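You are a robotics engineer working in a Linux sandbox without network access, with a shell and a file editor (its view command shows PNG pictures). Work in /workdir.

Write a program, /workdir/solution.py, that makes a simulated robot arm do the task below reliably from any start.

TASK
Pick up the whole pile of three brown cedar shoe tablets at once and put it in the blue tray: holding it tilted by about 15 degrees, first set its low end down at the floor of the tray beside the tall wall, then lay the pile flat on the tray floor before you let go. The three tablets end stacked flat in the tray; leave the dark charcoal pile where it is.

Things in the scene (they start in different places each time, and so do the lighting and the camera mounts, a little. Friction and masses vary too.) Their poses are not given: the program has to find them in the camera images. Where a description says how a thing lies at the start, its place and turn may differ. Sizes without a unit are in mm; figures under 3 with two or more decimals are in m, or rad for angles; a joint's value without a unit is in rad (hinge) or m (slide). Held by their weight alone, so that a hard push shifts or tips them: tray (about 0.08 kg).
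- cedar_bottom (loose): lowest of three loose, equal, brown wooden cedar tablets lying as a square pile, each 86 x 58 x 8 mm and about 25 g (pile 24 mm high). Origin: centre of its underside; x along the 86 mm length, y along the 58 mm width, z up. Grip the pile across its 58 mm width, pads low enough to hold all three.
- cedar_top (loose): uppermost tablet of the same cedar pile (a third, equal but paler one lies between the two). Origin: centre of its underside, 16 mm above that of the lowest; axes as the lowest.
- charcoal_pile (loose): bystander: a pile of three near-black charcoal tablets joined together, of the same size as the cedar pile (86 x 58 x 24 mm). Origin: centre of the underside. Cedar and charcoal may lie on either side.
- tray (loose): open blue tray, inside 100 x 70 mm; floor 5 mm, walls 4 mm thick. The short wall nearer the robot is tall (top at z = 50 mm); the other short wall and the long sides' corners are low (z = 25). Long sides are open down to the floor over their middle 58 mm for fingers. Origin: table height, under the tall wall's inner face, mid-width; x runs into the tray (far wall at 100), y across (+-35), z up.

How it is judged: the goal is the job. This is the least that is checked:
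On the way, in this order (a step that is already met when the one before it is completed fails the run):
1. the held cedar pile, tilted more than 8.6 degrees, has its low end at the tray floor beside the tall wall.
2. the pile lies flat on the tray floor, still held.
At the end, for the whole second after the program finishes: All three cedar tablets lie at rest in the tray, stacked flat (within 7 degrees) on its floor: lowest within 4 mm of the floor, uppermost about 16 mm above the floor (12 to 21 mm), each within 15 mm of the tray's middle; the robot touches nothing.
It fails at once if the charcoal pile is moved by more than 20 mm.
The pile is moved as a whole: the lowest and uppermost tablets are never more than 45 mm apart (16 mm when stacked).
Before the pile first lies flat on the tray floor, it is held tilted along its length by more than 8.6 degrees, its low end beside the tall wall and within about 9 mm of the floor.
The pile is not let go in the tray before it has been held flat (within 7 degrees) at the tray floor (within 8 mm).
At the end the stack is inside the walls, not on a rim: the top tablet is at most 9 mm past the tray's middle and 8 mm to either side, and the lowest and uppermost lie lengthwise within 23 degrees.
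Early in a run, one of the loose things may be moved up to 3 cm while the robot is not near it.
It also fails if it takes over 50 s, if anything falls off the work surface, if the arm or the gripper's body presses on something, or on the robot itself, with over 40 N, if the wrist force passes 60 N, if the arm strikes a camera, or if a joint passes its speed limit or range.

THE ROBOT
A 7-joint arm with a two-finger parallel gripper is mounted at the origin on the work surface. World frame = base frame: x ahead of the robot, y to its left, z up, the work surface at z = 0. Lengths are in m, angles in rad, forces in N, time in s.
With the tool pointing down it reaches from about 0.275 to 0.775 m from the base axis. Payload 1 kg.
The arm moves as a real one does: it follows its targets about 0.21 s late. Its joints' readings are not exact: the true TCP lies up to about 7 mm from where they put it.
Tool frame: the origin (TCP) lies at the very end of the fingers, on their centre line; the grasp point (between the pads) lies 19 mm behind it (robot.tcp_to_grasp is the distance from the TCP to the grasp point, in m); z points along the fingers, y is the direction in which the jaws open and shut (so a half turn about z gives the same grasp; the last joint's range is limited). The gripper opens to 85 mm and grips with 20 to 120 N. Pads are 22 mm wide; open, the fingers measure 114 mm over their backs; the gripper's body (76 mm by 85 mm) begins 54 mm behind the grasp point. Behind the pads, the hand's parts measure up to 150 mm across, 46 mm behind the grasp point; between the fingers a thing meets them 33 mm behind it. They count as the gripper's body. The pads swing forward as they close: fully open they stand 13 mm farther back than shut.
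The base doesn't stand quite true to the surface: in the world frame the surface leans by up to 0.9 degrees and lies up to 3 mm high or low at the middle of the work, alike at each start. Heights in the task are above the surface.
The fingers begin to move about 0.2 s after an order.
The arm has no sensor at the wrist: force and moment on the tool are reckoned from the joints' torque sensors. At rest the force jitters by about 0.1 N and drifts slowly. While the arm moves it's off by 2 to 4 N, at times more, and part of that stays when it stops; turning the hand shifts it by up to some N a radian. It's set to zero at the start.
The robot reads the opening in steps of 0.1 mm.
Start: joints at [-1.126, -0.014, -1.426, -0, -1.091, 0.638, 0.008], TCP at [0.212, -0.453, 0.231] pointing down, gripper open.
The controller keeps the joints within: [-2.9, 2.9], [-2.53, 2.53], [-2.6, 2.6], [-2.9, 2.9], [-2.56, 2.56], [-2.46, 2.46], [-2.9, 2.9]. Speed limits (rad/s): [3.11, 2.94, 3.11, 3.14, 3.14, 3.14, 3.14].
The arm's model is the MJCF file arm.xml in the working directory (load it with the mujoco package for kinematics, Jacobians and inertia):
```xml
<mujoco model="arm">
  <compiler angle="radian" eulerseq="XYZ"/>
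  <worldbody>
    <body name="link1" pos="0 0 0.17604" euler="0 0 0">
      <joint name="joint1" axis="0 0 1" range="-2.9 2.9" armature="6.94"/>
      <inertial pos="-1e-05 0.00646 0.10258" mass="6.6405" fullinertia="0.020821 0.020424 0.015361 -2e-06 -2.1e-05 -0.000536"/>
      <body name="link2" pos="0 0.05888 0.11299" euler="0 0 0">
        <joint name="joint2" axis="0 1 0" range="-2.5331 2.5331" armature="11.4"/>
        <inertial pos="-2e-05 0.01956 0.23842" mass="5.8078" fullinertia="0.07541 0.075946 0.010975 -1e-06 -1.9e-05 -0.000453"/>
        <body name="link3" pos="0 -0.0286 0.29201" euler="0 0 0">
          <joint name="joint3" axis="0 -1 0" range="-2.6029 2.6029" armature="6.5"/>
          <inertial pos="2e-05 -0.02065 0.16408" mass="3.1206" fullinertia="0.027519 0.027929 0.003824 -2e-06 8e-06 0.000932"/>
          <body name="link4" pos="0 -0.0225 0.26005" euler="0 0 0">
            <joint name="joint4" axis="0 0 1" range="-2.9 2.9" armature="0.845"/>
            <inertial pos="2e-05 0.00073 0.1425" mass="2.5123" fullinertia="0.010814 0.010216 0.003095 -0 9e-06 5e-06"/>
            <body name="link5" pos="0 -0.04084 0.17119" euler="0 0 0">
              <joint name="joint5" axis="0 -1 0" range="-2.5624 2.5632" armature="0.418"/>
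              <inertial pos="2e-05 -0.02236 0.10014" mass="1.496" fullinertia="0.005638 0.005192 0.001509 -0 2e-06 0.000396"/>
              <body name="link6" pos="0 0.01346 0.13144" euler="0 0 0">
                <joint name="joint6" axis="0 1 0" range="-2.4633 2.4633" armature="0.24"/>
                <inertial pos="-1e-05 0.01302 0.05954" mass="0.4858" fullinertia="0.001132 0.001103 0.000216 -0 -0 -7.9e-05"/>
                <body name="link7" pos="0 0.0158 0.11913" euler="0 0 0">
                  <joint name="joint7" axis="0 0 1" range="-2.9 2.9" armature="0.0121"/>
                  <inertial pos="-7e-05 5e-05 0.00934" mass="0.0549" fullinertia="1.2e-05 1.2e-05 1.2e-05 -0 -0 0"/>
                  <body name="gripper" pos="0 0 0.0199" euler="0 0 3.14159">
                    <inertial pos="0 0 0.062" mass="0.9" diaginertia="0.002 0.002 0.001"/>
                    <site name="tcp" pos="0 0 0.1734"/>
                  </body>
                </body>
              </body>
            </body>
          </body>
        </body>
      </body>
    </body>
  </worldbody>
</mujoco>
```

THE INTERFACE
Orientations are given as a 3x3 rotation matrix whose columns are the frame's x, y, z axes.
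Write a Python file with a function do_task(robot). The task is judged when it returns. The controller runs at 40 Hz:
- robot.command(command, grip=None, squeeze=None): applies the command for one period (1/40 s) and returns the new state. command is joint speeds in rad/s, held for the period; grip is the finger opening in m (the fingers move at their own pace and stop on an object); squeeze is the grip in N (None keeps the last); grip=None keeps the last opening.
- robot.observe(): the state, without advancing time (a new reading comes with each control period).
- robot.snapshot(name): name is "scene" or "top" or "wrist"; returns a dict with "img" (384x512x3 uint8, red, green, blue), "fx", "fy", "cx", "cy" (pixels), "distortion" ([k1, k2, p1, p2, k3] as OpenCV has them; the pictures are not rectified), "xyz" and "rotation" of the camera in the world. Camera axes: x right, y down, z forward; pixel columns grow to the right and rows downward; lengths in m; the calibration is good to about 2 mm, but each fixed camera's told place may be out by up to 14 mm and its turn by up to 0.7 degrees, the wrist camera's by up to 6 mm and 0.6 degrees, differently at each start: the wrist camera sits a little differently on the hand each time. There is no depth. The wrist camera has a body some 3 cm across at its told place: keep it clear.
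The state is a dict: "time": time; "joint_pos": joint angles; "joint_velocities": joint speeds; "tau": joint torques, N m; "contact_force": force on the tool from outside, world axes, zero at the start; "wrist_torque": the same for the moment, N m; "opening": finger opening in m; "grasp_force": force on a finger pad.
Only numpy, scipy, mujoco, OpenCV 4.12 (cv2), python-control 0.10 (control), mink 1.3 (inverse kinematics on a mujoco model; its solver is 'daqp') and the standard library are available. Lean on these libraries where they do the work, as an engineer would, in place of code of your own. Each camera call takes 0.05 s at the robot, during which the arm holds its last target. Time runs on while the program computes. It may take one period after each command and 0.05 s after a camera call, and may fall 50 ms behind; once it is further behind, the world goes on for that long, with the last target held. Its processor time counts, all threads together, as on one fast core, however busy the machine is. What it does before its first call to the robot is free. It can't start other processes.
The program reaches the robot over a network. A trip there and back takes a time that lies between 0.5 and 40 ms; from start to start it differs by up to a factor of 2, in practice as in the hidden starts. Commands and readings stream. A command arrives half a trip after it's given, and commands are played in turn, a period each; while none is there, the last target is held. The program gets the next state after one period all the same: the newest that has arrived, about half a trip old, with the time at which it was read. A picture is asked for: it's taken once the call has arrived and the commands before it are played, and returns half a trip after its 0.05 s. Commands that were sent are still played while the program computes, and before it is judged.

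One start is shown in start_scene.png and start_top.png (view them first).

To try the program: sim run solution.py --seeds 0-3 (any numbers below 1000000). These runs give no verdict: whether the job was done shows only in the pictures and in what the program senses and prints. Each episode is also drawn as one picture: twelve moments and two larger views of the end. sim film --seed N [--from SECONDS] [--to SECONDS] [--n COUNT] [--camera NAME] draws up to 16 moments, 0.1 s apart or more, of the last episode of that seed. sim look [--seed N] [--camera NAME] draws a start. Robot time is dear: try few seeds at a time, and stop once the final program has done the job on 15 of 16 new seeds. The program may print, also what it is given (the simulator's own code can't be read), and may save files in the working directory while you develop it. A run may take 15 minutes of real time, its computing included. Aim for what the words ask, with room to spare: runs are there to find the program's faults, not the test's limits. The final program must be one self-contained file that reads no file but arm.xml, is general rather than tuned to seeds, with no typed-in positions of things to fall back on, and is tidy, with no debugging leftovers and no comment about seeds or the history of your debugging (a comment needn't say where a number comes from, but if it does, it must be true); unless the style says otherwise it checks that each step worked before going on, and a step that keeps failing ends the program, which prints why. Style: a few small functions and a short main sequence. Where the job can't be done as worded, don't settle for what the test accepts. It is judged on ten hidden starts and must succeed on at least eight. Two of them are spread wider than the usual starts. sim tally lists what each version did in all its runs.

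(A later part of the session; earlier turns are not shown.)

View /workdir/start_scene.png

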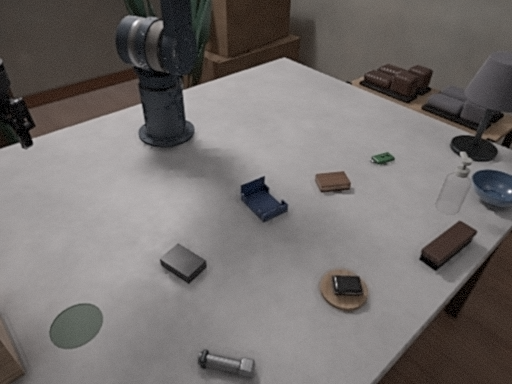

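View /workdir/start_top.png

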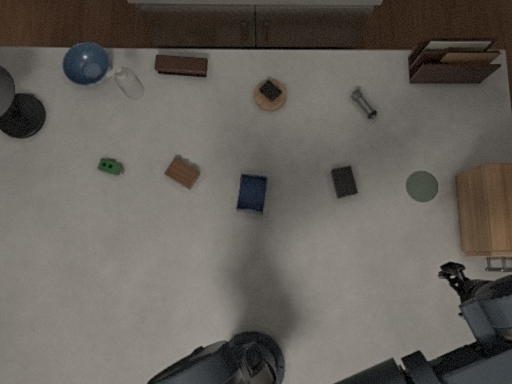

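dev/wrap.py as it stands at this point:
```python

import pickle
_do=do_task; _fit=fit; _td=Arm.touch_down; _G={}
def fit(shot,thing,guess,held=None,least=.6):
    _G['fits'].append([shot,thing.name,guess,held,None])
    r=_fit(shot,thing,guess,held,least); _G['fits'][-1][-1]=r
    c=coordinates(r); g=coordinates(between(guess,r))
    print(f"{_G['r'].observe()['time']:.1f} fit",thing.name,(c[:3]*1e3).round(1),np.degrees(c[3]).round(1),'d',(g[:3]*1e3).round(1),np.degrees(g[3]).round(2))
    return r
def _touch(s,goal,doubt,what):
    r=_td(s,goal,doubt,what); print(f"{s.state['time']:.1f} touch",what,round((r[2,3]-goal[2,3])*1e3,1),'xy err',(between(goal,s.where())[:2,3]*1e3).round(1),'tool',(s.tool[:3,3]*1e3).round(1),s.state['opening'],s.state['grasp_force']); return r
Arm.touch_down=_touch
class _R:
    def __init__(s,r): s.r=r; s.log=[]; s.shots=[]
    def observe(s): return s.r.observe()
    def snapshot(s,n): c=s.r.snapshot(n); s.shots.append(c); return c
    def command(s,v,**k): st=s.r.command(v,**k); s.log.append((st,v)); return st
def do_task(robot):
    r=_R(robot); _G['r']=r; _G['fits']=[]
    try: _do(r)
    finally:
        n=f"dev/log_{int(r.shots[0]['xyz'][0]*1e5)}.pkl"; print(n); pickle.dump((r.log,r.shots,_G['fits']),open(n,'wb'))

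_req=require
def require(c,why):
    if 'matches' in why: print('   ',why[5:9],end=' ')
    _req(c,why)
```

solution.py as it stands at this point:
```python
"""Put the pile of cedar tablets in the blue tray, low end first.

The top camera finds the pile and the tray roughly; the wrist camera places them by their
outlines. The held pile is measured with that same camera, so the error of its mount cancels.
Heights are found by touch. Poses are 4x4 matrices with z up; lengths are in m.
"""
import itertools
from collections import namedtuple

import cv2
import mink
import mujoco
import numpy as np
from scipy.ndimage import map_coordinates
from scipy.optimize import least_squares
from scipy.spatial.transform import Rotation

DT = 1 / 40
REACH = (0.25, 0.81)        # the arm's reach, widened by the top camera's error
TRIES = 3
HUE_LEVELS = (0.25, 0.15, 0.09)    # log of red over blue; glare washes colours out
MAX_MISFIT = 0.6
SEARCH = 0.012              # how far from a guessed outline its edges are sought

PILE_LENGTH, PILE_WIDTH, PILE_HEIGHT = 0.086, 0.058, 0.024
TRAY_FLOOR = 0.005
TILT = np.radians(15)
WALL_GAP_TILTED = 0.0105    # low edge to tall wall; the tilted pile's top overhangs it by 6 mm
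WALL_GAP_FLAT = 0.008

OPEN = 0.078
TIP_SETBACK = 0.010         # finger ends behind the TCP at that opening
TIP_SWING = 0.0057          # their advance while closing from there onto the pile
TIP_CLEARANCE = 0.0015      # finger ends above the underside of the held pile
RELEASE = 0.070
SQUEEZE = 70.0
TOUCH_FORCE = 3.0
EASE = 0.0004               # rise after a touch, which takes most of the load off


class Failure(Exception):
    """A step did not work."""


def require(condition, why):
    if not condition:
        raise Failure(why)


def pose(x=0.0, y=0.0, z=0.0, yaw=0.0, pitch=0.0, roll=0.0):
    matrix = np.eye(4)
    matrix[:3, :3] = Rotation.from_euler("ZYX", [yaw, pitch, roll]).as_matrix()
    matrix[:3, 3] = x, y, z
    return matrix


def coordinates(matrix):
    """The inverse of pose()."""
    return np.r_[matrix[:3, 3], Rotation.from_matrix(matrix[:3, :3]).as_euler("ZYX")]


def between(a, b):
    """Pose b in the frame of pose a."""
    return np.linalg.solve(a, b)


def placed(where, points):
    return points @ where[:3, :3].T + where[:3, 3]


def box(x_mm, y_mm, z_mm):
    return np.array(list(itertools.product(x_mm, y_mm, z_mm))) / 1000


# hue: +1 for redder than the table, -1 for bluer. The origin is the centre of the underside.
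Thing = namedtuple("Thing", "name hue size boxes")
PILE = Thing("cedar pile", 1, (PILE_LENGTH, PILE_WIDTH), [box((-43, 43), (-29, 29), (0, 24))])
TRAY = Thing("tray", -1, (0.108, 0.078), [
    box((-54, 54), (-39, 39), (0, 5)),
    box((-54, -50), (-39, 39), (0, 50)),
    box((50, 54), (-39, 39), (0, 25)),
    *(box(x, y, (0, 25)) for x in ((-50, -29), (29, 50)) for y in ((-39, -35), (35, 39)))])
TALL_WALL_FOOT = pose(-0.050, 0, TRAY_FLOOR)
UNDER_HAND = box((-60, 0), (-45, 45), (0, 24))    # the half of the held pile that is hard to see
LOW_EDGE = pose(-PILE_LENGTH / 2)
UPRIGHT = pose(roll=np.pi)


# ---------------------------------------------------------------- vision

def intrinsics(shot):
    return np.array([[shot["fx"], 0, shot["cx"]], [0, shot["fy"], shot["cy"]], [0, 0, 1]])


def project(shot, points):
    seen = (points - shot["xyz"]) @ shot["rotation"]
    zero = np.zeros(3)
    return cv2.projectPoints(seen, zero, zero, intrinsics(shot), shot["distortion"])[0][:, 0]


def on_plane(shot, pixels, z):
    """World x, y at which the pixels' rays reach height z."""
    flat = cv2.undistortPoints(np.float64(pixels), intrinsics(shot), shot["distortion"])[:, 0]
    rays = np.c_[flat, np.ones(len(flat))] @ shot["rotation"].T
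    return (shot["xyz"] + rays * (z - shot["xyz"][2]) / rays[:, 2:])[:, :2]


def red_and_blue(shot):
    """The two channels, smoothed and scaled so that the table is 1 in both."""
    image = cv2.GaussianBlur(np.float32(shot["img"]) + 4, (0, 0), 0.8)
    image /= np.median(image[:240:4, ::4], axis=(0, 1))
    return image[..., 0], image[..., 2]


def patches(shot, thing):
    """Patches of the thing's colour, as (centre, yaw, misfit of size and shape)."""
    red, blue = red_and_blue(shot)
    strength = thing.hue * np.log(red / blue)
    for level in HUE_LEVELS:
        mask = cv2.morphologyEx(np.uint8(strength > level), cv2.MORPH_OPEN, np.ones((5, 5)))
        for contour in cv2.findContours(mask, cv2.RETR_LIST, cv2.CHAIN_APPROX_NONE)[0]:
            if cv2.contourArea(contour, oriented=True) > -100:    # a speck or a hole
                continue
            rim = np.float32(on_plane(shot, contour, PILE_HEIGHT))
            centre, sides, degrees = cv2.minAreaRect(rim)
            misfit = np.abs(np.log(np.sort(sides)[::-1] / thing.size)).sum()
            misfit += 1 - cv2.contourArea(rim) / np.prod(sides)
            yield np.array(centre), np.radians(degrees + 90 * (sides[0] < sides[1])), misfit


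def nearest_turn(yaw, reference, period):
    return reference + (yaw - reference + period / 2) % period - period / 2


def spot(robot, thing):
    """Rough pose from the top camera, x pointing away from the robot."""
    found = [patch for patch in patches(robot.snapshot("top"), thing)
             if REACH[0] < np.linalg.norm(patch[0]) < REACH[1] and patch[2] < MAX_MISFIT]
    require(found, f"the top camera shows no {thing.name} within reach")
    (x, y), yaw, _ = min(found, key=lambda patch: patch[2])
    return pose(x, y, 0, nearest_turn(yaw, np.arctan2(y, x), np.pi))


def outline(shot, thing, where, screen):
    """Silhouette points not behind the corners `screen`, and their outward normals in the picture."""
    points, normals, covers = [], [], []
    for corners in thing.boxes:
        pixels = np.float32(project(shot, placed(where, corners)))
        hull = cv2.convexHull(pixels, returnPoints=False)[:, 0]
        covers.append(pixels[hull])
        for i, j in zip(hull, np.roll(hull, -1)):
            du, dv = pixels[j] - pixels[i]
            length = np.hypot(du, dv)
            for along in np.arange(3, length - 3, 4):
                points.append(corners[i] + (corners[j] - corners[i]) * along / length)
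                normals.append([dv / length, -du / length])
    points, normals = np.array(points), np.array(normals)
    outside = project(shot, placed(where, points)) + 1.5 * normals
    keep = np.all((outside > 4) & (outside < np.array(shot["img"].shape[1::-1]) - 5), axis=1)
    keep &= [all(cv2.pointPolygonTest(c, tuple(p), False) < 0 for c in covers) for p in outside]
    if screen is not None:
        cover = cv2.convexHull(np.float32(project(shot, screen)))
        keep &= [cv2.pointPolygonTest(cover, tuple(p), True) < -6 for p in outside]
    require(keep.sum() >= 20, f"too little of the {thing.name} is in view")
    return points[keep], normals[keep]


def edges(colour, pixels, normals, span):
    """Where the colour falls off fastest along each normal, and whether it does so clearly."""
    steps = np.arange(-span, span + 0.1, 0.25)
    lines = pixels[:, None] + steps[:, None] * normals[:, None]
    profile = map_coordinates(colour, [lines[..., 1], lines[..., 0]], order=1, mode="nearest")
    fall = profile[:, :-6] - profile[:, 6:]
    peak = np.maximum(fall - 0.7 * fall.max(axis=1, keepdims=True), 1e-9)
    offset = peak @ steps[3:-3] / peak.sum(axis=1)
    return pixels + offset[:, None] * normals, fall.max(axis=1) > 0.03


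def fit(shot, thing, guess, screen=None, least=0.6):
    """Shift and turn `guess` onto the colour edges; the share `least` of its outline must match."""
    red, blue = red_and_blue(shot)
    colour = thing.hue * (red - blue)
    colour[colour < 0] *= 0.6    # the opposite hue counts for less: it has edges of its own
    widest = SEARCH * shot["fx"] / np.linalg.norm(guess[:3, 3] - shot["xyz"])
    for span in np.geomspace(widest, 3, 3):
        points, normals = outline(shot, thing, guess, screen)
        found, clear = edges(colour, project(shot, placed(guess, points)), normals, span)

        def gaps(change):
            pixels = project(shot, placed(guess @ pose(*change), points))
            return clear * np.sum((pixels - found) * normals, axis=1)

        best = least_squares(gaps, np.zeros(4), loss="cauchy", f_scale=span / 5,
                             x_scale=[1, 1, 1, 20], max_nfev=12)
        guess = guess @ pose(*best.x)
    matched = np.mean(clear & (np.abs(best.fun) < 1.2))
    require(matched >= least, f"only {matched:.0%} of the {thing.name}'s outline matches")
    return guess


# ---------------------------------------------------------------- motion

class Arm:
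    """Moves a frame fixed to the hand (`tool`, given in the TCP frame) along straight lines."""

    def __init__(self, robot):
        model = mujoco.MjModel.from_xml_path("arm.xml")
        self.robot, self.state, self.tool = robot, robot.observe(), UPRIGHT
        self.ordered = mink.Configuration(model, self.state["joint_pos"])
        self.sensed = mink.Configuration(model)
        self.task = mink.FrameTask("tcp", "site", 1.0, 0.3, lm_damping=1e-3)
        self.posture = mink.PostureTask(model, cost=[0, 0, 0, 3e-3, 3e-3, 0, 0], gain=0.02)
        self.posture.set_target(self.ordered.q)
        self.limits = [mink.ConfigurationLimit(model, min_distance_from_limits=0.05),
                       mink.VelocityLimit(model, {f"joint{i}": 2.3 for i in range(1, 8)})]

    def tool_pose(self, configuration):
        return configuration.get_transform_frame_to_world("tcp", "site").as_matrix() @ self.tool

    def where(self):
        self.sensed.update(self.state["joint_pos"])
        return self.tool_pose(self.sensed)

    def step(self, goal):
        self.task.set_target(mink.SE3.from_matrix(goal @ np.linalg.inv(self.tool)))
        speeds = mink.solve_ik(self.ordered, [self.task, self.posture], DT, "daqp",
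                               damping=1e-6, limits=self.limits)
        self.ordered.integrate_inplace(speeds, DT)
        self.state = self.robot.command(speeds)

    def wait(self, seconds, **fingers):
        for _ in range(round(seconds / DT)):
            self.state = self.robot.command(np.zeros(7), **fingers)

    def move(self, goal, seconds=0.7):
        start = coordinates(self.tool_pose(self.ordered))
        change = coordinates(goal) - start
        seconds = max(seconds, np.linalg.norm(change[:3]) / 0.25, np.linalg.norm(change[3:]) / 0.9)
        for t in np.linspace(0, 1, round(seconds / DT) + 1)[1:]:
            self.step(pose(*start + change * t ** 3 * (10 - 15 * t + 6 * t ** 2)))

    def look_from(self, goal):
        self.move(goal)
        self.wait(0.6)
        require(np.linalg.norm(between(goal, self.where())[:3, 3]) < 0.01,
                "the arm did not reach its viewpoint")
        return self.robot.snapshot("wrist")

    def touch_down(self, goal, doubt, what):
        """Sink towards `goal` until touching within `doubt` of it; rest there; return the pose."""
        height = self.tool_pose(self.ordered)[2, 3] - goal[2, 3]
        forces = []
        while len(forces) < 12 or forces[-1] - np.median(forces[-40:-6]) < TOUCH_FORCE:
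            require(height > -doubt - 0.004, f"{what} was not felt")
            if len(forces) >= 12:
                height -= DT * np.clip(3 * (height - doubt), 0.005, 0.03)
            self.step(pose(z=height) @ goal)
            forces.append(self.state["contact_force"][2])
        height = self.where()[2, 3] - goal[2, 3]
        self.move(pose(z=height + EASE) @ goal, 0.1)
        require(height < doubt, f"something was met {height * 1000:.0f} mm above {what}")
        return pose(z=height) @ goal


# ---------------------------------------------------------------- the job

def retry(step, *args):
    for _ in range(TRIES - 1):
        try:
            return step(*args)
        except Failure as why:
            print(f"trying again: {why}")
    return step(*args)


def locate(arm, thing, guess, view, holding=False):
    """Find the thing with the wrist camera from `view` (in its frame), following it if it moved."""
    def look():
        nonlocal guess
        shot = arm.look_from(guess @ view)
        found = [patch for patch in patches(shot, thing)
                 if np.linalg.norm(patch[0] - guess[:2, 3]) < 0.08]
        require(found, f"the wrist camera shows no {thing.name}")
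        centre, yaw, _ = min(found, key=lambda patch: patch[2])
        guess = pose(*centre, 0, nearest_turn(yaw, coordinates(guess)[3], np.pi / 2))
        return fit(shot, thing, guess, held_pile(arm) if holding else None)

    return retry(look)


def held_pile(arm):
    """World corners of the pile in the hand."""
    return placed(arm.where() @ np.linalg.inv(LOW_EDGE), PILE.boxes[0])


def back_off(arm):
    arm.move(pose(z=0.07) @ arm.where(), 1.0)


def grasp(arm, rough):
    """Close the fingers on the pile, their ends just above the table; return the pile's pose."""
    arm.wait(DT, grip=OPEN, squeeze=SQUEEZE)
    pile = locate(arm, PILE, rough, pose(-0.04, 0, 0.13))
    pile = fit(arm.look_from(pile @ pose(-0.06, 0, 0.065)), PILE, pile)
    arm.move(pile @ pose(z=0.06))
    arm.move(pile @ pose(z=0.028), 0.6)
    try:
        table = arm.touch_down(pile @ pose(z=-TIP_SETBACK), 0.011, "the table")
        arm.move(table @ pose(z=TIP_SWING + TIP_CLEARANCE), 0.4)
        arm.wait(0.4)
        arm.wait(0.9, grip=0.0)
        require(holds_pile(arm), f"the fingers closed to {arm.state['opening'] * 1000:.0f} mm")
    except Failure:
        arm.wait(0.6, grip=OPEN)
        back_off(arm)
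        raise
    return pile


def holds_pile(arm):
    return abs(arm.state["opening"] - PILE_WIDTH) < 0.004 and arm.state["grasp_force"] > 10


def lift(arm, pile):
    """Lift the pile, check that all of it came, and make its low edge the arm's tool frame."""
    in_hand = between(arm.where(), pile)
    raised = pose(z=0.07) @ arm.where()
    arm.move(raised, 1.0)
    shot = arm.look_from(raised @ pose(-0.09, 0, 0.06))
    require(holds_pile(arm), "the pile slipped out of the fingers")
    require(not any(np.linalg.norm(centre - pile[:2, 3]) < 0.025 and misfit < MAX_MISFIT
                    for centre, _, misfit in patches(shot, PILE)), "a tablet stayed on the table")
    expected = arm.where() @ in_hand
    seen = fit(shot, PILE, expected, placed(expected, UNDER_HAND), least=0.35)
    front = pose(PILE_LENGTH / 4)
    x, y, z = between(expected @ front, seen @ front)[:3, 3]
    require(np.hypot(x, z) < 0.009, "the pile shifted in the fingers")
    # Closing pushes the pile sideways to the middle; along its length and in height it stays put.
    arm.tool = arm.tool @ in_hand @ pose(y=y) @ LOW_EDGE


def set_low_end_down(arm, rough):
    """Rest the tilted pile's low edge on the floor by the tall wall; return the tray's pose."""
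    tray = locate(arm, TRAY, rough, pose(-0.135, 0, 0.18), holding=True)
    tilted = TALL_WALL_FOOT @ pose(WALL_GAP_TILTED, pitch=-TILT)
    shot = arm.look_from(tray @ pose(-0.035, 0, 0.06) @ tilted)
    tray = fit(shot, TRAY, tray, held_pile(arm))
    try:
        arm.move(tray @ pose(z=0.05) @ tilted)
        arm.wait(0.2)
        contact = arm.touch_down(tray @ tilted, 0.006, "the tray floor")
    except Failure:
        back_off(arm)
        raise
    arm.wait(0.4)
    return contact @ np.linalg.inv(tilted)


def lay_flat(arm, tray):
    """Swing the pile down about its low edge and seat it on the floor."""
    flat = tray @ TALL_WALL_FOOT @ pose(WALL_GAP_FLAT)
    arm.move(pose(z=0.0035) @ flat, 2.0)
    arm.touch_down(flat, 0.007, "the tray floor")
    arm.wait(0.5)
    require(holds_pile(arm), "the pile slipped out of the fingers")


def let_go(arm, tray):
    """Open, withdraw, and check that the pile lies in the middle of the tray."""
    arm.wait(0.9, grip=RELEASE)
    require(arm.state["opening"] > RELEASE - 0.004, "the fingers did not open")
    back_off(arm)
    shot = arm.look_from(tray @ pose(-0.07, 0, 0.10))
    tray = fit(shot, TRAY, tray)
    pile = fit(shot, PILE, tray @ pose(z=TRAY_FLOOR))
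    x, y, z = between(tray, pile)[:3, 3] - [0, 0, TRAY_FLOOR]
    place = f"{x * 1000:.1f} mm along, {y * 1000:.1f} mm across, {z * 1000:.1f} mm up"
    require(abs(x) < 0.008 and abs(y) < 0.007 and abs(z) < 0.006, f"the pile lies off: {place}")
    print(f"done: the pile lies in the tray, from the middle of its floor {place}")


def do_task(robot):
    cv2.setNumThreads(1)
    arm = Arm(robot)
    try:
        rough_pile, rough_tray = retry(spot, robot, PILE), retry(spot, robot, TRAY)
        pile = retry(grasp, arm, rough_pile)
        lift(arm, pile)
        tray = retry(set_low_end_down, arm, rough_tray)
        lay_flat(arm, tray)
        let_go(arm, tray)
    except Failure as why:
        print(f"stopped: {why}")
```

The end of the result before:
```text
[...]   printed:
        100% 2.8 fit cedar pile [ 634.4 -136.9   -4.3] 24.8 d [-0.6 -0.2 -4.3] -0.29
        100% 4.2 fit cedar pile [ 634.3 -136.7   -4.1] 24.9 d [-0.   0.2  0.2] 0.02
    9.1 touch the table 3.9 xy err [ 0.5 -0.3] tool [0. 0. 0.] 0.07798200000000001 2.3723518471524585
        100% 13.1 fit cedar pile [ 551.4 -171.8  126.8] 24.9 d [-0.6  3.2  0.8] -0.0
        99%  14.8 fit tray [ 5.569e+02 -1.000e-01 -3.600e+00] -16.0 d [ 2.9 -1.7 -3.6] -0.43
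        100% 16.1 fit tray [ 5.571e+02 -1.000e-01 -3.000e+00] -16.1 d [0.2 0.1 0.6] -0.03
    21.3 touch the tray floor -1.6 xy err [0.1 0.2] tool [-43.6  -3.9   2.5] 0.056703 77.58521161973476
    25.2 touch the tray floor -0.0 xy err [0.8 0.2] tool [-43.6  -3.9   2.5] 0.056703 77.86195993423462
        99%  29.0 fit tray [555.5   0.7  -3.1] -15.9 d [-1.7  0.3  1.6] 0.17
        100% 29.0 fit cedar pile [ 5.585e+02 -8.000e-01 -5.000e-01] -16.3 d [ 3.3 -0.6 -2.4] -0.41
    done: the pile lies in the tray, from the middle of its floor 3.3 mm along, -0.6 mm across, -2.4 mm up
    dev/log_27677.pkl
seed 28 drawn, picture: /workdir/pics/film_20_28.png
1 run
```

```bash
cd /workdir; python - <<'E'
s=open('solution.py').read()
a=s.index("def locate"); b=s.index("def held_pile")
s=s[:a]+'''def locate(arm, thing, guess, view, holding=False):
    """Centre the thing in the wrist camera from `view` (in its frame), then fit its pose."""
    for _ in range(TRIES + 1):
        shot = arm.look_from(guess @ view)
        found = [patch for patch in patches(shot, thing)
                 if np.linalg.norm(patch[0] - guess[:2, 3]) < 0.08]
        require(found, f"the wrist camera shows no {thing.name}")
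        centre, yaw, _ = min(found, key=lambda patch: patch[2])
        centred = np.linalg.norm(centre - guess[:2, 3]) < 0.015
        guess = pose(*centre, 0, nearest_turn(yaw, coordinates(guess)[3], np.pi / 2))
        if centred:
            return fit(shot, thing, guess, held_pile(arm) if holding else None)
    raise Failure(f"the {thing.name} could not be centred in the wrist camera")


'''+s[b:]
open('solution.py','w').write(s)
w=open('dev/wrap.py').read()
w=w.replace("    r=_td(s,goal,doubt,what);","""    n0=len(s.robot.log); r=_td(s,goal,doubt,what); F=np.array([x[0]['contact_force'][2] for x in s.robot.log[n0:-4]]); print('noise',round(max(F[i-1]-np.median(F[:i][-40:-6]) for i in range(12,len(F)-6)),1),end=' ');""")
open('dev/wrap.py','w').write(w)
E
for v in "0.035 50" "-0.04 51"; do set -- $v; cat solution.py dev/wrap.py > dev/run.py; cat >> dev/run.py <<E
_spot=spot
def spot(r,t): return _spot(r,t)@pose($1,0.015,0,0.15)
E
sim run dev/run.py --seeds $2; done
```

```text
seed 50: ran (32.58 s, 0.05 s of it while the program computed)
  peaks (forces smoothed over 0.04 s; joint_speed as a share of its limit): {'wrist_N': 12.78, 'joint_speed': 0.39}
  printed:
        100% 4.5 fit cedar pile [ 492.7 -294.4   -3.5] 47.1 d [-0.6  0.2 -3.5] -0.17
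        100% 5.8 fit cedar pile [ 493.3 -294.7   -3.1] 47.0 d [ 0.2 -0.7  0.4] -0.07
    noise 1.8 11.2 touch the table 1.5 xy err [-0.1 -0.4] tool [0. 0. 0.] 0.07798200000000001 2.2550180135294795
        95%  15.3 fit cedar pile [ 433.8 -362.5  128. ] 46.8 d [-0.7 -2.6  0.9] -0.3
        99%  17.4 fit tray [606.4   1.6  -1.2] 15.9 d [ 1.2 -0.6 -1.2] 0.01
        98%  18.7 fit tray [606.5   1.8  -1.4] 15.7 d [ 0.2  0.2 -0.2] -0.22
    noise 1.2 23.8 touch the tray floor -1.1 xy err [ 0.1 -0.1] tool [-43.    1.7   0.1] 0.056703 77.45636142790318
    noise 0.5 27.5 touch the tray floor 0.8 xy err [ 0.3 -0.1] tool [-43.    1.7   0.1] 0.056703 77.34854087233543
        91%  31.2 fit tray [6.068e+02 1.500e+00 4.000e-01] 15.9 d [ 0.2 -0.5  2.9] 0.18
        100% 31.2 fit cedar pile [605.7   2.1   3.9] 15.2 d [-0.9  1.  -1.5] -0.71
    done: the pile lies in the tray, from the middle of its floor -0.9 mm along, 1.0 mm across, -1.5 mm up
    dev/log_27445.pkl
seed 50 drawn, picture: /workdir/pics/film_21_50.png
1 run
seed 51: ran (32.72 s)
  peaks (forces smoothed over 0.04 s; joint_speed as a share of its limit): {'wrist_N': 11.79, 'joint_speed': 0.35}
  printed:
        100% 4.9 fit cedar pile [636.1 130.6  -7. ] 19.2 d [-1.3  0.6 -7. ] -0.05
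        100% 6.2 fit cedar pile [636.1 130.4  -6.2] 19.1 d [-0.1 -0.2  0.8] -0.01
    noise 1.3 10.6 touch the table 6.6 xy err [ 0.5 -0.3] tool [0. 0. 0.] 0.07798200000000001 2.2617026354419068
        100% 14.6 fit cedar pile [550.5 103.6 124.6] 19.1 d [-0.3  2.7  0.7] -0.01
        96%  17.3 fit tray [737.7 -53.3  -4.5] -9.6 d [ 0.6  0.3 -4.5] 0.33
        100% 18.7 fit tray [739.4 -54.2  -5.6] -9.6 d [ 1.9 -0.6 -1. ] -0.05
    noise 1.7 23.9 touch the tray floor -1.2 xy err [ 0.6 -0.1] tool [-43.8  -3.    5.1] 0.056703 77.5517749786377
    noise -0.0 27.7 touch the tray floor 0.4 xy err [0.6 0. ] tool [-43.8  -3.    5.1] 0.056703 77.28930227458477
        96%  31.4 fit tray [738.7 -53.7  -3.8] -9.7 d [-0.7  0.4  2.9] -0.07
        100% 31.4 fit cedar pile [741.2 -54.   -2.2] -9.6 d [ 2.4  0.1 -3.4] 0.12
    done: the pile lies in the tray, from the middle of its floor 2.4 mm along, 0.1 mm across, -3.4 mm up
    dev/log_28225.pkl
seed 51 drawn, picture: /workdir/pics/film_22_51.png
1 run
```

```bash
cd /workdir; python - <<'E'
s=open('solution.py').read()
def r(a,b):
    global s
    assert s.count(a)==1,a
    s=s.replace(a,b)
r("TOUCH_FORCE = 3.0","TOUCH_FORCE = 4.0")
r("which takes most of the load off","so that the arm stops pressing harder")
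r('''    place = f"{x * 1000:.1f} mm along, {y * 1000:.1f} mm across, {z * 1000:.1f} mm up"
    require(abs(x) < 0.008 and abs(y) < 0.007 and abs(z) < 0.006, f"the pile lies off: {place}")
    print(f"done: the pile lies in the tray, from the middle of its floor {place}")
''','''    place = f"{x * 1000:.1f} mm along and {y * 1000:.1f} mm across from the tray's middle"
    require(abs(x) < 0.008 and abs(y) < 0.007, f"the pile lies {place}")
    require(abs(z) < 0.006, f"the pile's top is {z * 1000:.0f} mm off its proper height")
    print(f"done: the pile lies {place}")
''')
r('''def grasp(arm, rough):''','''def holds_pile(arm):
    return abs(arm.state["opening"] - PILE_WIDTH) < 0.004 and arm.state["grasp_force"] > 10


def grasp(arm, rough):''')
r('''    return pile


def holds_pile(arm):
    return abs(arm.state["opening"] - PILE_WIDTH) < 0.004 and arm.state["grasp_force"] > 10
''','''    return pile
''')
open('solution.py','w').write(s)
E
sed -n 18,48p solution.py; sed -n '/^# -* motion/,$p' solution.py; sim run solution.py --seeds 100-107
```

```text
DT = 1 / 40
REACH = (0.25, 0.81)        # the arm's reach, widened by the top camera's error
TRIES = 3
HUE_LEVELS = (0.25, 0.15, 0.09)    # log of red over blue; glare washes colours out
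MAX_MISFIT = 0.6
SEARCH = 0.012              # how far from a guessed outline its edges are sought

PILE_LENGTH, PILE_WIDTH, PILE_HEIGHT = 0.086, 0.058, 0.024
TRAY_FLOOR = 0.005
TILT = np.radians(15)
WALL_GAP_TILTED = 0.0105    # low edge to tall wall; the tilted pile's top overhangs it by 6 mm
WALL_GAP_FLAT = 0.008

OPEN = 0.078
TIP_SETBACK = 0.010         # finger ends behind the TCP at that opening
TIP_SWING = 0.0057          # their advance while closing from there onto the pile
TIP_CLEARANCE = 0.0015      # finger ends above the underside of the held pile
RELEASE = 0.070
SQUEEZE = 70.0
TOUCH_FORCE = 4.0
EASE = 0.0004               # rise after a touch, so that the arm stops pressing harder


class Failure(Exception):
    """A step did not work."""


def require(condition, why):
    if not condition:
        raise Failure(why)

# ---------------------------------------------------------------- motion

class Arm:
    """Moves a frame fixed to the hand (`tool`, given in the TCP frame) along straight lines."""

    def __init__(self, robot):
        model = mujoco.MjModel.from_xml_path("arm.xml")
        self.robot, self.state, self.tool = robot, robot.observe(), UPRIGHT
        self.ordered = mink.Configuration(model, self.state["joint_pos"])
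        self.sensed = mink.Configuration(model)
        self.task = mink.FrameTask("tcp", "site", 1.0, 0.3, lm_damping=1e-3)
        self.posture = mink.PostureTask(model, cost=[0, 0, 0, 3e-3, 3e-3, 0, 0], gain=0.02)
        self.posture.set_target(self.ordered.q)
        self.limits = [mink.ConfigurationLimit(model, min_distance_from_limits=0.05),
                       mink.VelocityLimit(model, {f"joint{i}": 2.3 for i in range(1, 8)})]

    def tool_pose(self, configuration):
        return configuration.get_transform_frame_to_world("tcp", "site").as_matrix() @ self.tool

    def where(self):
        self.sensed.update(self.state["joint_pos"])
        return self.tool_pose(self.sensed)

    def step(self, goal):
        self.task.set_target(mink.SE3.from_matrix(goal @ np.linalg.inv(self.tool)))
        speeds = mink.solve_ik(self.ordered, [self.task, self.posture], DT, "daqp",
                               damping=1e-6, limits=self.limits)
        self.ordered.integrate_inplace(speeds, DT)
        self.state = self.robot.command(speeds)

    def wait(self, seconds, **fingers):
        for _ in range(round(seconds / DT)):
            self.state = self.robot.command(np.zeros(7), **fingers)

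    def move(self, goal, seconds=0.7):
        start = coordinates(self.tool_pose(self.ordered))
        change = coordinates(goal) - start
        seconds = max(seconds, np.linalg.norm(change[:3]) / 0.25, np.linalg.norm(change[3:]) / 0.9)
        for t in np.linspace(0, 1, round(seconds / DT) + 1)[1:]:
            self.step(pose(*start + change * t ** 3 * (10 - 15 * t + 6 * t ** 2)))

    def look_from(self, goal):
        self.move(goal)
        self.wait(0.6)
        require(np.linalg.norm(between(goal, self.where())[:3, 3]) < 0.01,
                "the arm did not reach its viewpoint")
        return self.robot.snapshot("wrist")

    def touch_down(self, goal, doubt, what):
        """Sink towards `goal` until touching within `doubt` of it; rest there; return the pose."""
        height = self.tool_pose(self.ordered)[2, 3] - goal[2, 3]
        forces = []
        while len(forces) < 12 or forces[-1] - np.median(forces[-40:-6]) < TOUCH_FORCE:
            require(height > -doubt - 0.004, f"{what} was not felt")
            if len(forces) >= 12:
                height -= DT * np.clip(3 * (height - doubt), 0.005, 0.03)
            self.step(pose(z=height) @ goal)
            forces.append(self.state["contact_force"][2])
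        height = self.where()[2, 3] - goal[2, 3]
        self.move(pose(z=height + EASE) @ goal, 0.1)
        require(height < doubt, f"something was met {height * 1000:.0f} mm above {what}")
        return pose(z=height) @ goal


# ---------------------------------------------------------------- the job

def retry(step, *args):
    for _ in range(TRIES - 1):
        try:
            return step(*args)
        except Failure as why:
            print(f"trying again: {why}")
    return step(*args)


def locate(arm, thing, guess, view, holding=False):
    """Centre the thing in the wrist camera from `view` (in its frame), then fit its pose."""
    for _ in range(TRIES + 1):
        shot = arm.look_from(guess @ view)
        found = [patch for patch in patches(shot, thing)
                 if np.linalg.norm(patch[0] - guess[:2, 3]) < 0.08]
        require(found, f"the wrist camera shows no {thing.name}")
        centre, yaw, _ = min(found, key=lambda patch: patch[2])
        centred = np.linalg.norm(centre - guess[:2, 3]) < 0.015
        guess = pose(*centre, 0, nearest_turn(yaw, coordinates(guess)[3], np.pi / 2))
        if centred:
            return fit(shot, thing, guess, held_pile(arm) if holding else None)
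    raise Failure(f"the {thing.name} could not be centred in the wrist camera")


def held_pile(arm):
    """World corners of the pile in the hand."""
    return placed(arm.where() @ np.linalg.inv(LOW_EDGE), PILE.boxes[0])


def back_off(arm):
    arm.move(pose(z=0.07) @ arm.where(), 1.0)


def holds_pile(arm):
    return abs(arm.state["opening"] - PILE_WIDTH) < 0.004 and arm.state["grasp_force"] > 10


def grasp(arm, rough):
    """Close the fingers on the pile, their ends just above the table; return the pile's pose."""
    arm.wait(DT, grip=OPEN, squeeze=SQUEEZE)
    pile = locate(arm, PILE, rough, pose(-0.04, 0, 0.13))
    pile = fit(arm.look_from(pile @ pose(-0.06, 0, 0.065)), PILE, pile)
    arm.move(pile @ pose(z=0.06))
    arm.move(pile @ pose(z=0.028), 0.6)
    try:
        table = arm.touch_down(pile @ pose(z=-TIP_SETBACK), 0.011, "the table")
        arm.move(table @ pose(z=TIP_SWING + TIP_CLEARANCE), 0.4)
        arm.wait(0.4)
        arm.wait(0.9, grip=0.0)
        require(holds_pile(arm), f"the fingers closed to {arm.state['opening'] * 1000:.0f} mm")
    except Failure:
        arm.wait(0.6, grip=OPEN)
        back_off(arm)
        raise
    return pile


def lift(arm, pile):
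    """Lift the pile, check that all of it came, and make its low edge the arm's tool frame."""
    in_hand = between(arm.where(), pile)
    raised = pose(z=0.07) @ arm.where()
    arm.move(raised, 1.0)
    shot = arm.look_from(raised @ pose(-0.09, 0, 0.06))
    require(holds_pile(arm), "the pile slipped out of the fingers")
    require(not any(np.linalg.norm(centre - pile[:2, 3]) < 0.025 and misfit < MAX_MISFIT
                    for centre, _, misfit in patches(shot, PILE)), "a tablet stayed on the table")
    expected = arm.where() @ in_hand
    seen = fit(shot, PILE, expected, placed(expected, UNDER_HAND), least=0.35)
    front = pose(PILE_LENGTH / 4)
    x, y, z = between(expected @ front, seen @ front)[:3, 3]
    require(np.hypot(x, z) < 0.009, "the pile shifted in the fingers")
    # Closing pushes the pile sideways to the middle; along its length and in height it stays put.
    arm.tool = arm.tool @ in_hand @ pose(y=y) @ LOW_EDGE


def set_low_end_down(arm, rough):
    """Rest the tilted pile's low edge on the floor by the tall wall; return the tray's pose."""
    tray = locate(arm, TRAY, rough, pose(-0.135, 0, 0.18), holding=True)
    tilted = TALL_WALL_FOOT @ pose(WALL_GAP_TILTED, pitch=-TILT)
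    shot = arm.look_from(tray @ pose(-0.035, 0, 0.06) @ tilted)
    tray = fit(shot, TRAY, tray, held_pile(arm))
    try:
        arm.move(tray @ pose(z=0.05) @ tilted)
        arm.wait(0.2)
        contact = arm.touch_down(tray @ tilted, 0.006, "the tray floor")
    except Failure:
        back_off(arm)
        raise
    arm.wait(0.4)
    return contact @ np.linalg.inv(tilted)


def lay_flat(arm, tray):
    """Swing the pile down about its low edge and seat it on the floor."""
    flat = tray @ TALL_WALL_FOOT @ pose(WALL_GAP_FLAT)
    arm.move(pose(z=0.0035) @ flat, 2.0)
    arm.touch_down(flat, 0.007, "the tray floor")
    arm.wait(0.5)
    require(holds_pile(arm), "the pile slipped out of the fingers")


def let_go(arm, tray):
    """Open, withdraw, and check that the pile lies in the middle of the tray."""
    arm.wait(0.9, grip=RELEASE)
    require(arm.state["opening"] > RELEASE - 0.004, "the fingers did not open")
    back_off(arm)
    shot = arm.look_from(tray @ pose(-0.07, 0, 0.10))
    tray = fit(shot, TRAY, tray)
    pile = fit(shot, PILE, tray @ pose(z=TRAY_FLOOR))
    x, y, z = between(tray, pile)[:3, 3] - [0, 0, TRAY_FLOOR]
    place = f"{x * 1000:.1f} mm along and {y * 1000:.1f} mm across from the tray's middle"
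    require(abs(x) < 0.008 and abs(y) < 0.007, f"the pile lies {place}")
    require(abs(z) < 0.006, f"the pile's top is {z * 1000:.0f} mm off its proper height")
    print(f"done: the pile lies {place}")


def do_task(robot):
    cv2.setNumThreads(1)
    arm = Arm(robot)
    try:
        rough_pile, rough_tray = retry(spot, robot, PILE), retry(spot, robot, TRAY)
        pile = retry(grasp, arm, rough_pile)
        lift(arm, pile)
        tray = retry(set_low_end_down, arm, rough_tray)
        lay_flat(arm, tray)
        let_go(arm, tray)
    except Failure as why:
        print(f"stopped: {why}")
seed 100: ran (34.46 s)
  peaks (forces smoothed over 0.04 s; joint_speed as a share of its limit): {'wrist_N': 12.29, 'joint_speed': 0.37}
  printed:
    done: the pile lies 3.3 mm along and -1.3 mm across from the tray's middle
seed 101: ran (30.76 s)
  peaks (forces smoothed over 0.04 s; joint_speed as a share of its limit): {'wrist_N': 12.66, 'joint_speed': 0.32}
  printed:
    done: the pile lies 0.5 mm along and 0.2 mm across from the tray's middle
seed 102: ran (32.03 s)
  peaks (forces smoothed over 0.04 s; joint_speed as a share of its limit): {'wrist_N': 12.9, 'joint_speed': 0.38}
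  printed:
    done: the pile lies 3.8 mm along and -1.1 mm across from the tray's middle
seed 103: ran (34.31 s)
  peaks (forces smoothed over 0.04 s; joint_speed as a share of its limit): {'wrist_N': 12.21, 'joint_speed': 0.49}
  printed:
    done: the pile lies 1.2 mm along and -0.3 mm across from the tray's middle
seed 104: ran (34.81 s)
  peaks (forces smoothed over 0.04 s; joint_speed as a share of its limit): {'wrist_N': 12.06, 'joint_speed': 0.41}
  printed:
    done: the pile lies 1.8 mm along and -0.6 mm across from the tray's middle
seed 105: ran (31.83 s)
  peaks (forces smoothed over 0.04 s; joint_speed as a share of its limit): {'wrist_N': 12.1, 'joint_speed': 0.34}
  printed:
    done: the pile lies 2.5 mm along and 0.2 mm across from the tray's middle
seed 106: ran (33.44 s)
  peaks (forces smoothed over 0.04 s; joint_speed as a share of its limit): {'wrist_N': 11.66, 'joint_speed': 0.41}
  printed:
    done: the pile lies 0.1 mm along and -0.7 mm across from the tray's middle
seed 107: ran (31.52 s)
  peaks (forces smoothed over 0.04 s; joint_speed as a share of its limit): {'wrist_N': 12.91, 'joint_speed': 0.47}
  printed:
    done: the pile lies 1.9 mm along and 0.6 mm across from the tray's middle
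seed 100 drawn, picture: /workdir/pics/film_30_100.png
seed 101 drawn, picture: /workdir/pics/film_30_101.png
seed 102 drawn, picture: /workdir/pics/film_30_102.png
seed 103 drawn, picture: /workdir/pics/film_30_103.png
seed 104 drawn, picture: /workdir/pics/film_30_104.png
seed 105 drawn, picture: /workdir/pics/film_30_105.png
seed 106 drawn, picture: /workdir/pics/film_30_106.png
seed 107 drawn, picture: /workdir/pics/film_30_107.png
8 run
```

```bash
cd /workdir; sim run solution.py --seeds 108-115 | grep -v drawn; sim film --seed 102 --from 20 --to 30 --n 12 --camera scene; python - <<'E'
import cv2,glob,numpy as np
F=sorted(glob.glob('pics/film_*_1[01][0-9].png'),key=lambda f:f[-7:]); print(len(F))
I=[]
for f in F:
    im=cv2.imread(f)[675:1010,130:470].copy(); cv2.putText(im,f[-7:-4],(5,25),0,.8,(0,0,255),2); I.append(im)
cv2.imwrite('m.png',np.vstack([np.hstack(I[k:k+4]) for k in range(0,16,4)]))
E
```

View /workdir/m.png

```text
seed 108: ran (30.61 s)
  peaks (forces smoothed over 0.04 s; joint_speed as a share of its limit): {'wrist_N': 12.26, 'joint_speed': 0.35}
  printed:
    done: the pile lies 3.9 mm along and 0.1 mm across from the tray's middle
seed 109: ran (35.72 s)
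  peaks (forces smoothed over 0.04 s; joint_speed as a share of its limit): {'wrist_N': 12.87, 'joint_speed': 0.45}
  printed:
    done: the pile lies 1.5 mm along and -0.9 mm across from the tray's middle
seed 110: ran (35.12 s)
  peaks (forces smoothed over 0.04 s; joint_speed as a share of its limit): {'wrist_N': 12.05, 'joint_speed': 0.39}
  printed:
    done: the pile lies -0.5 mm along and -0.1 mm across from the tray's middle
seed 111: ran (33.94 s)
  peaks (forces smoothed over 0.04 s; joint_speed as a share of its limit): {'wrist_N': 12.05, 'joint_speed': 0.43}
  printed:
    done: the pile lies 3.1 mm along and -0.2 mm across from the tray's middle
seed 112: ran (35.21 s)
  peaks (forces smoothed over 0.04 s; joint_speed as a share of its limit): {'wrist_N': 12.53, 'joint_speed': 0.45}
  printed:
    done: the pile lies 2.1 mm along and -1.1 mm across from the tray's middle
seed 113: ran (31.13 s)
  peaks (forces smoothed over 0.04 s; joint_speed as a share of its limit): {'wrist_N': 12.44, 'joint_speed': 0.34}
  printed:
    done: the pile lies 1.8 mm along and -0.6 mm across from the tray's middle
seed 114: ran (31.28 s)
  peaks (forces smoothed over 0.04 s; joint_speed as a share of its limit): {'wrist_N': 12.69, 'joint_speed': 0.41}
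  printed:
    done: the pile lies 1.6 mm along and -0.1 mm across from the tray's middle
seed 115: ran (30.03 s)
  peaks (forces smoothed over 0.04 s; joint_speed as a share of its limit): {'wrist_N': 13.15, 'joint_speed': 0.34}
  printed:
    done: the pile lies 3.6 mm along and 0.5 mm across from the tray's middle
8 run
picture: /workdir/pics/part_1_102.png
16
```

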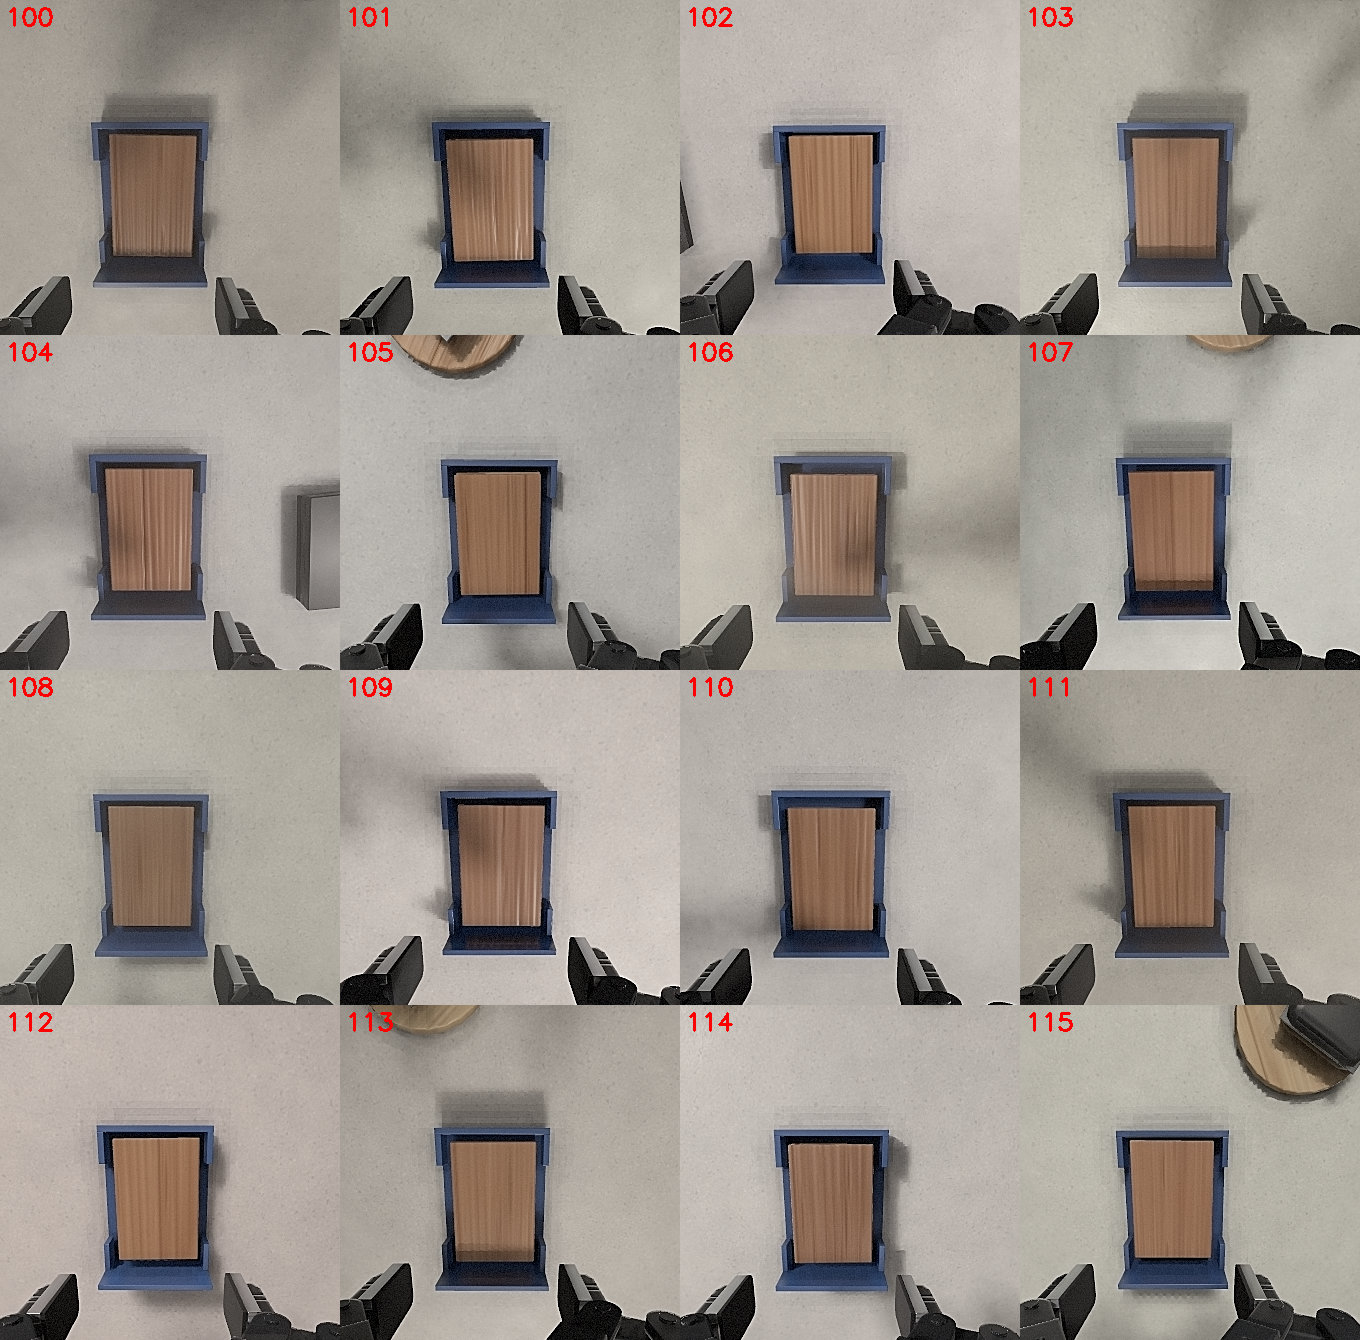

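View /workdir/pics/part_1_102.png

```bash
cd /workdir; python - <<'E'
import cv2,glob,numpy as np
F=sorted(glob.glob('pics/film_*_1[01][0-9].png'),key=lambda f:f[-7:]); I=[]
for f in F:
    im=cv2.imread(f); I.append(np.hstack([im[40:215,50:280],im[490:665,950:1180]]))
cv2.imwrite('m.png',np.vstack([np.hstack(I[k:k+4]) for k in range(0,16,4)]))
E
sim tally
```

View /workdir/m.png

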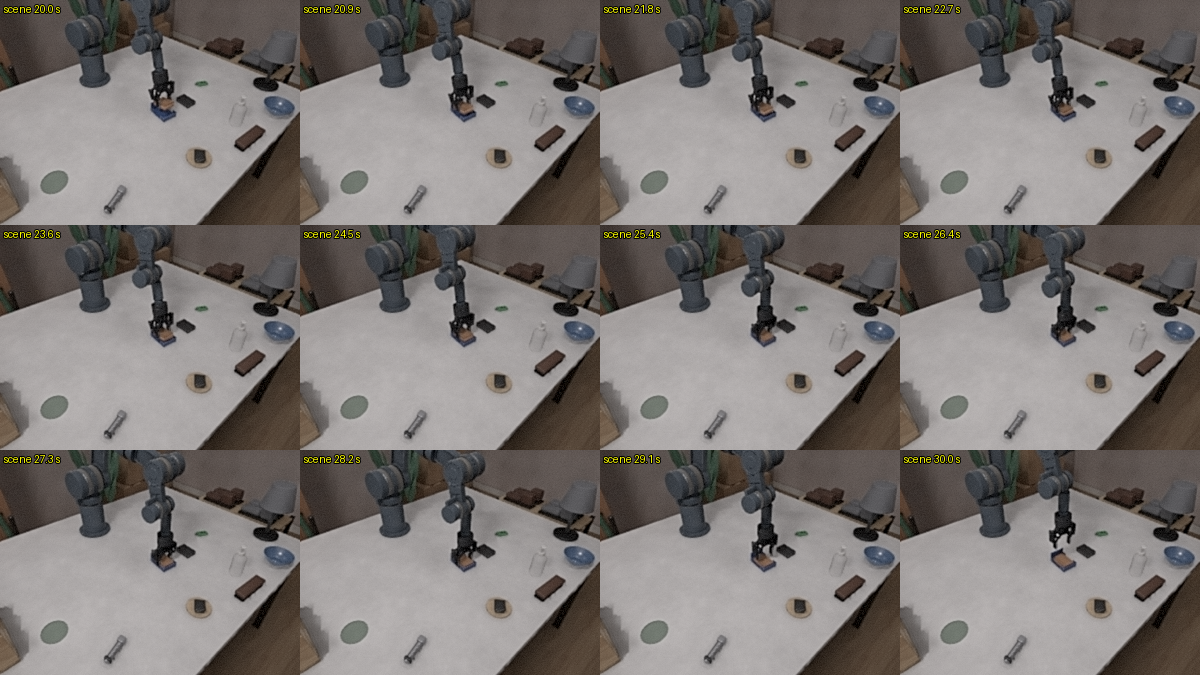

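```text
version 1, dev/p0.py: 2 runs, on seeds 0-1; peak wrist force 0 N, highest fall 0 mm
version 2, dev/p1.py: 2 runs, on seeds 0-1; peak wrist force 1 N, highest fall 0 mm
version 3, dev/run.py: 2 runs, on seeds 0-1; peak wrist force 12 N, highest fall 0 mm
version 4, dev/run.py: 5 runs, on seeds 1-5; peak wrist force 18 N, highest fall 0 mm
version 5, dev/run.py: 5 runs, on seeds 4-8; peak wrist force 12 N, highest fall 0 mm
version 6, dev/run.py: 4 runs, on seeds 21,28,32,41; peak wrist force 12 N, highest fall 0 mm
version 7, dev/run.py: 1 runs, on seeds 50; peak wrist force 13 N, highest fall 0 mm
version 8, dev/run.py: 1 runs, on seeds 51; peak wrist force 12 N, highest fall 0 mm
version 9, solution.py as it stands: 16 runs, on seeds 100-115; peak wrist force 13 N, highest fall 0 mm
```

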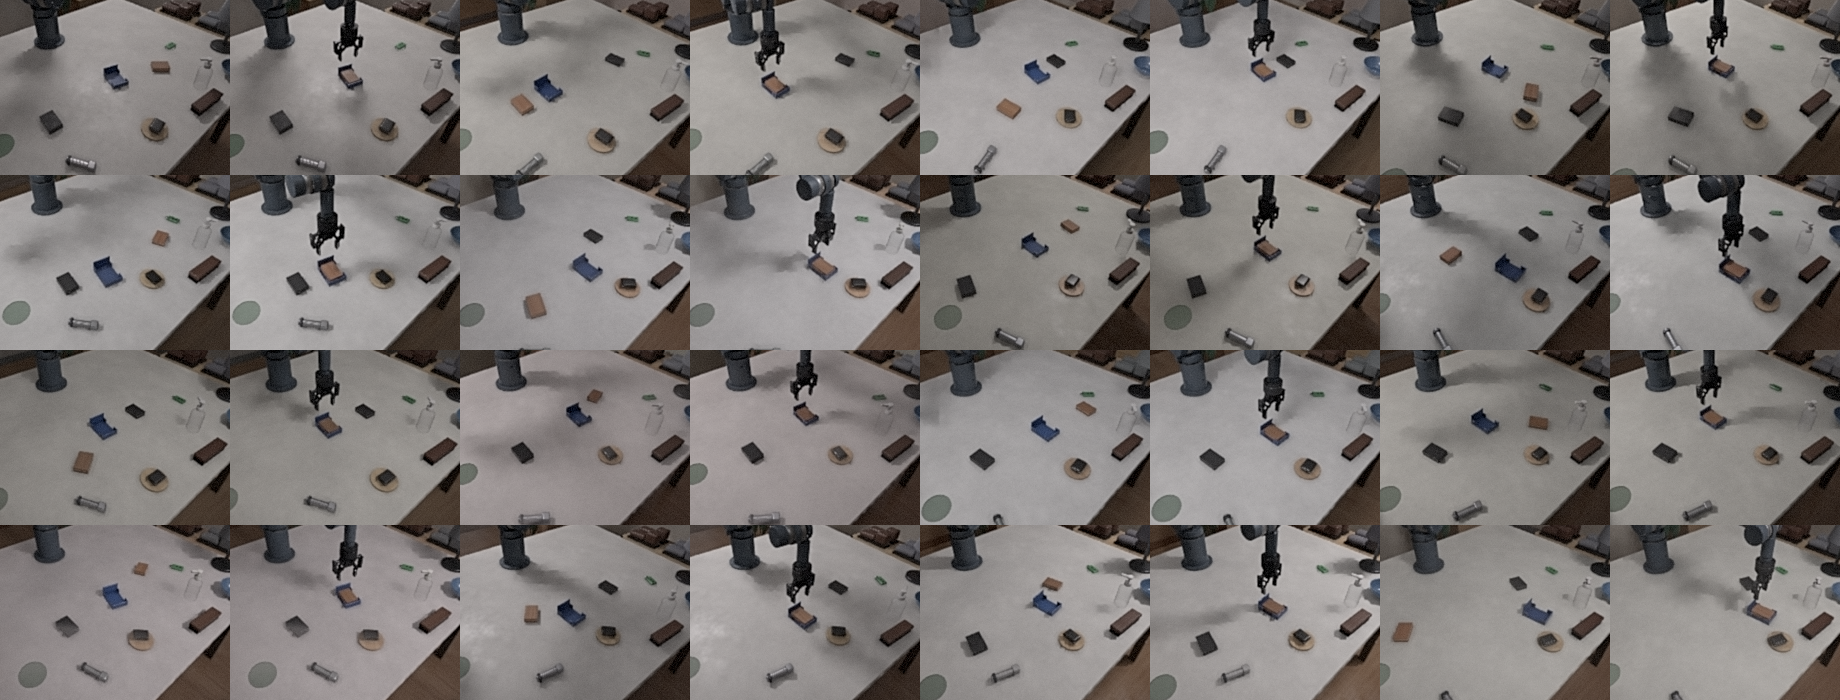

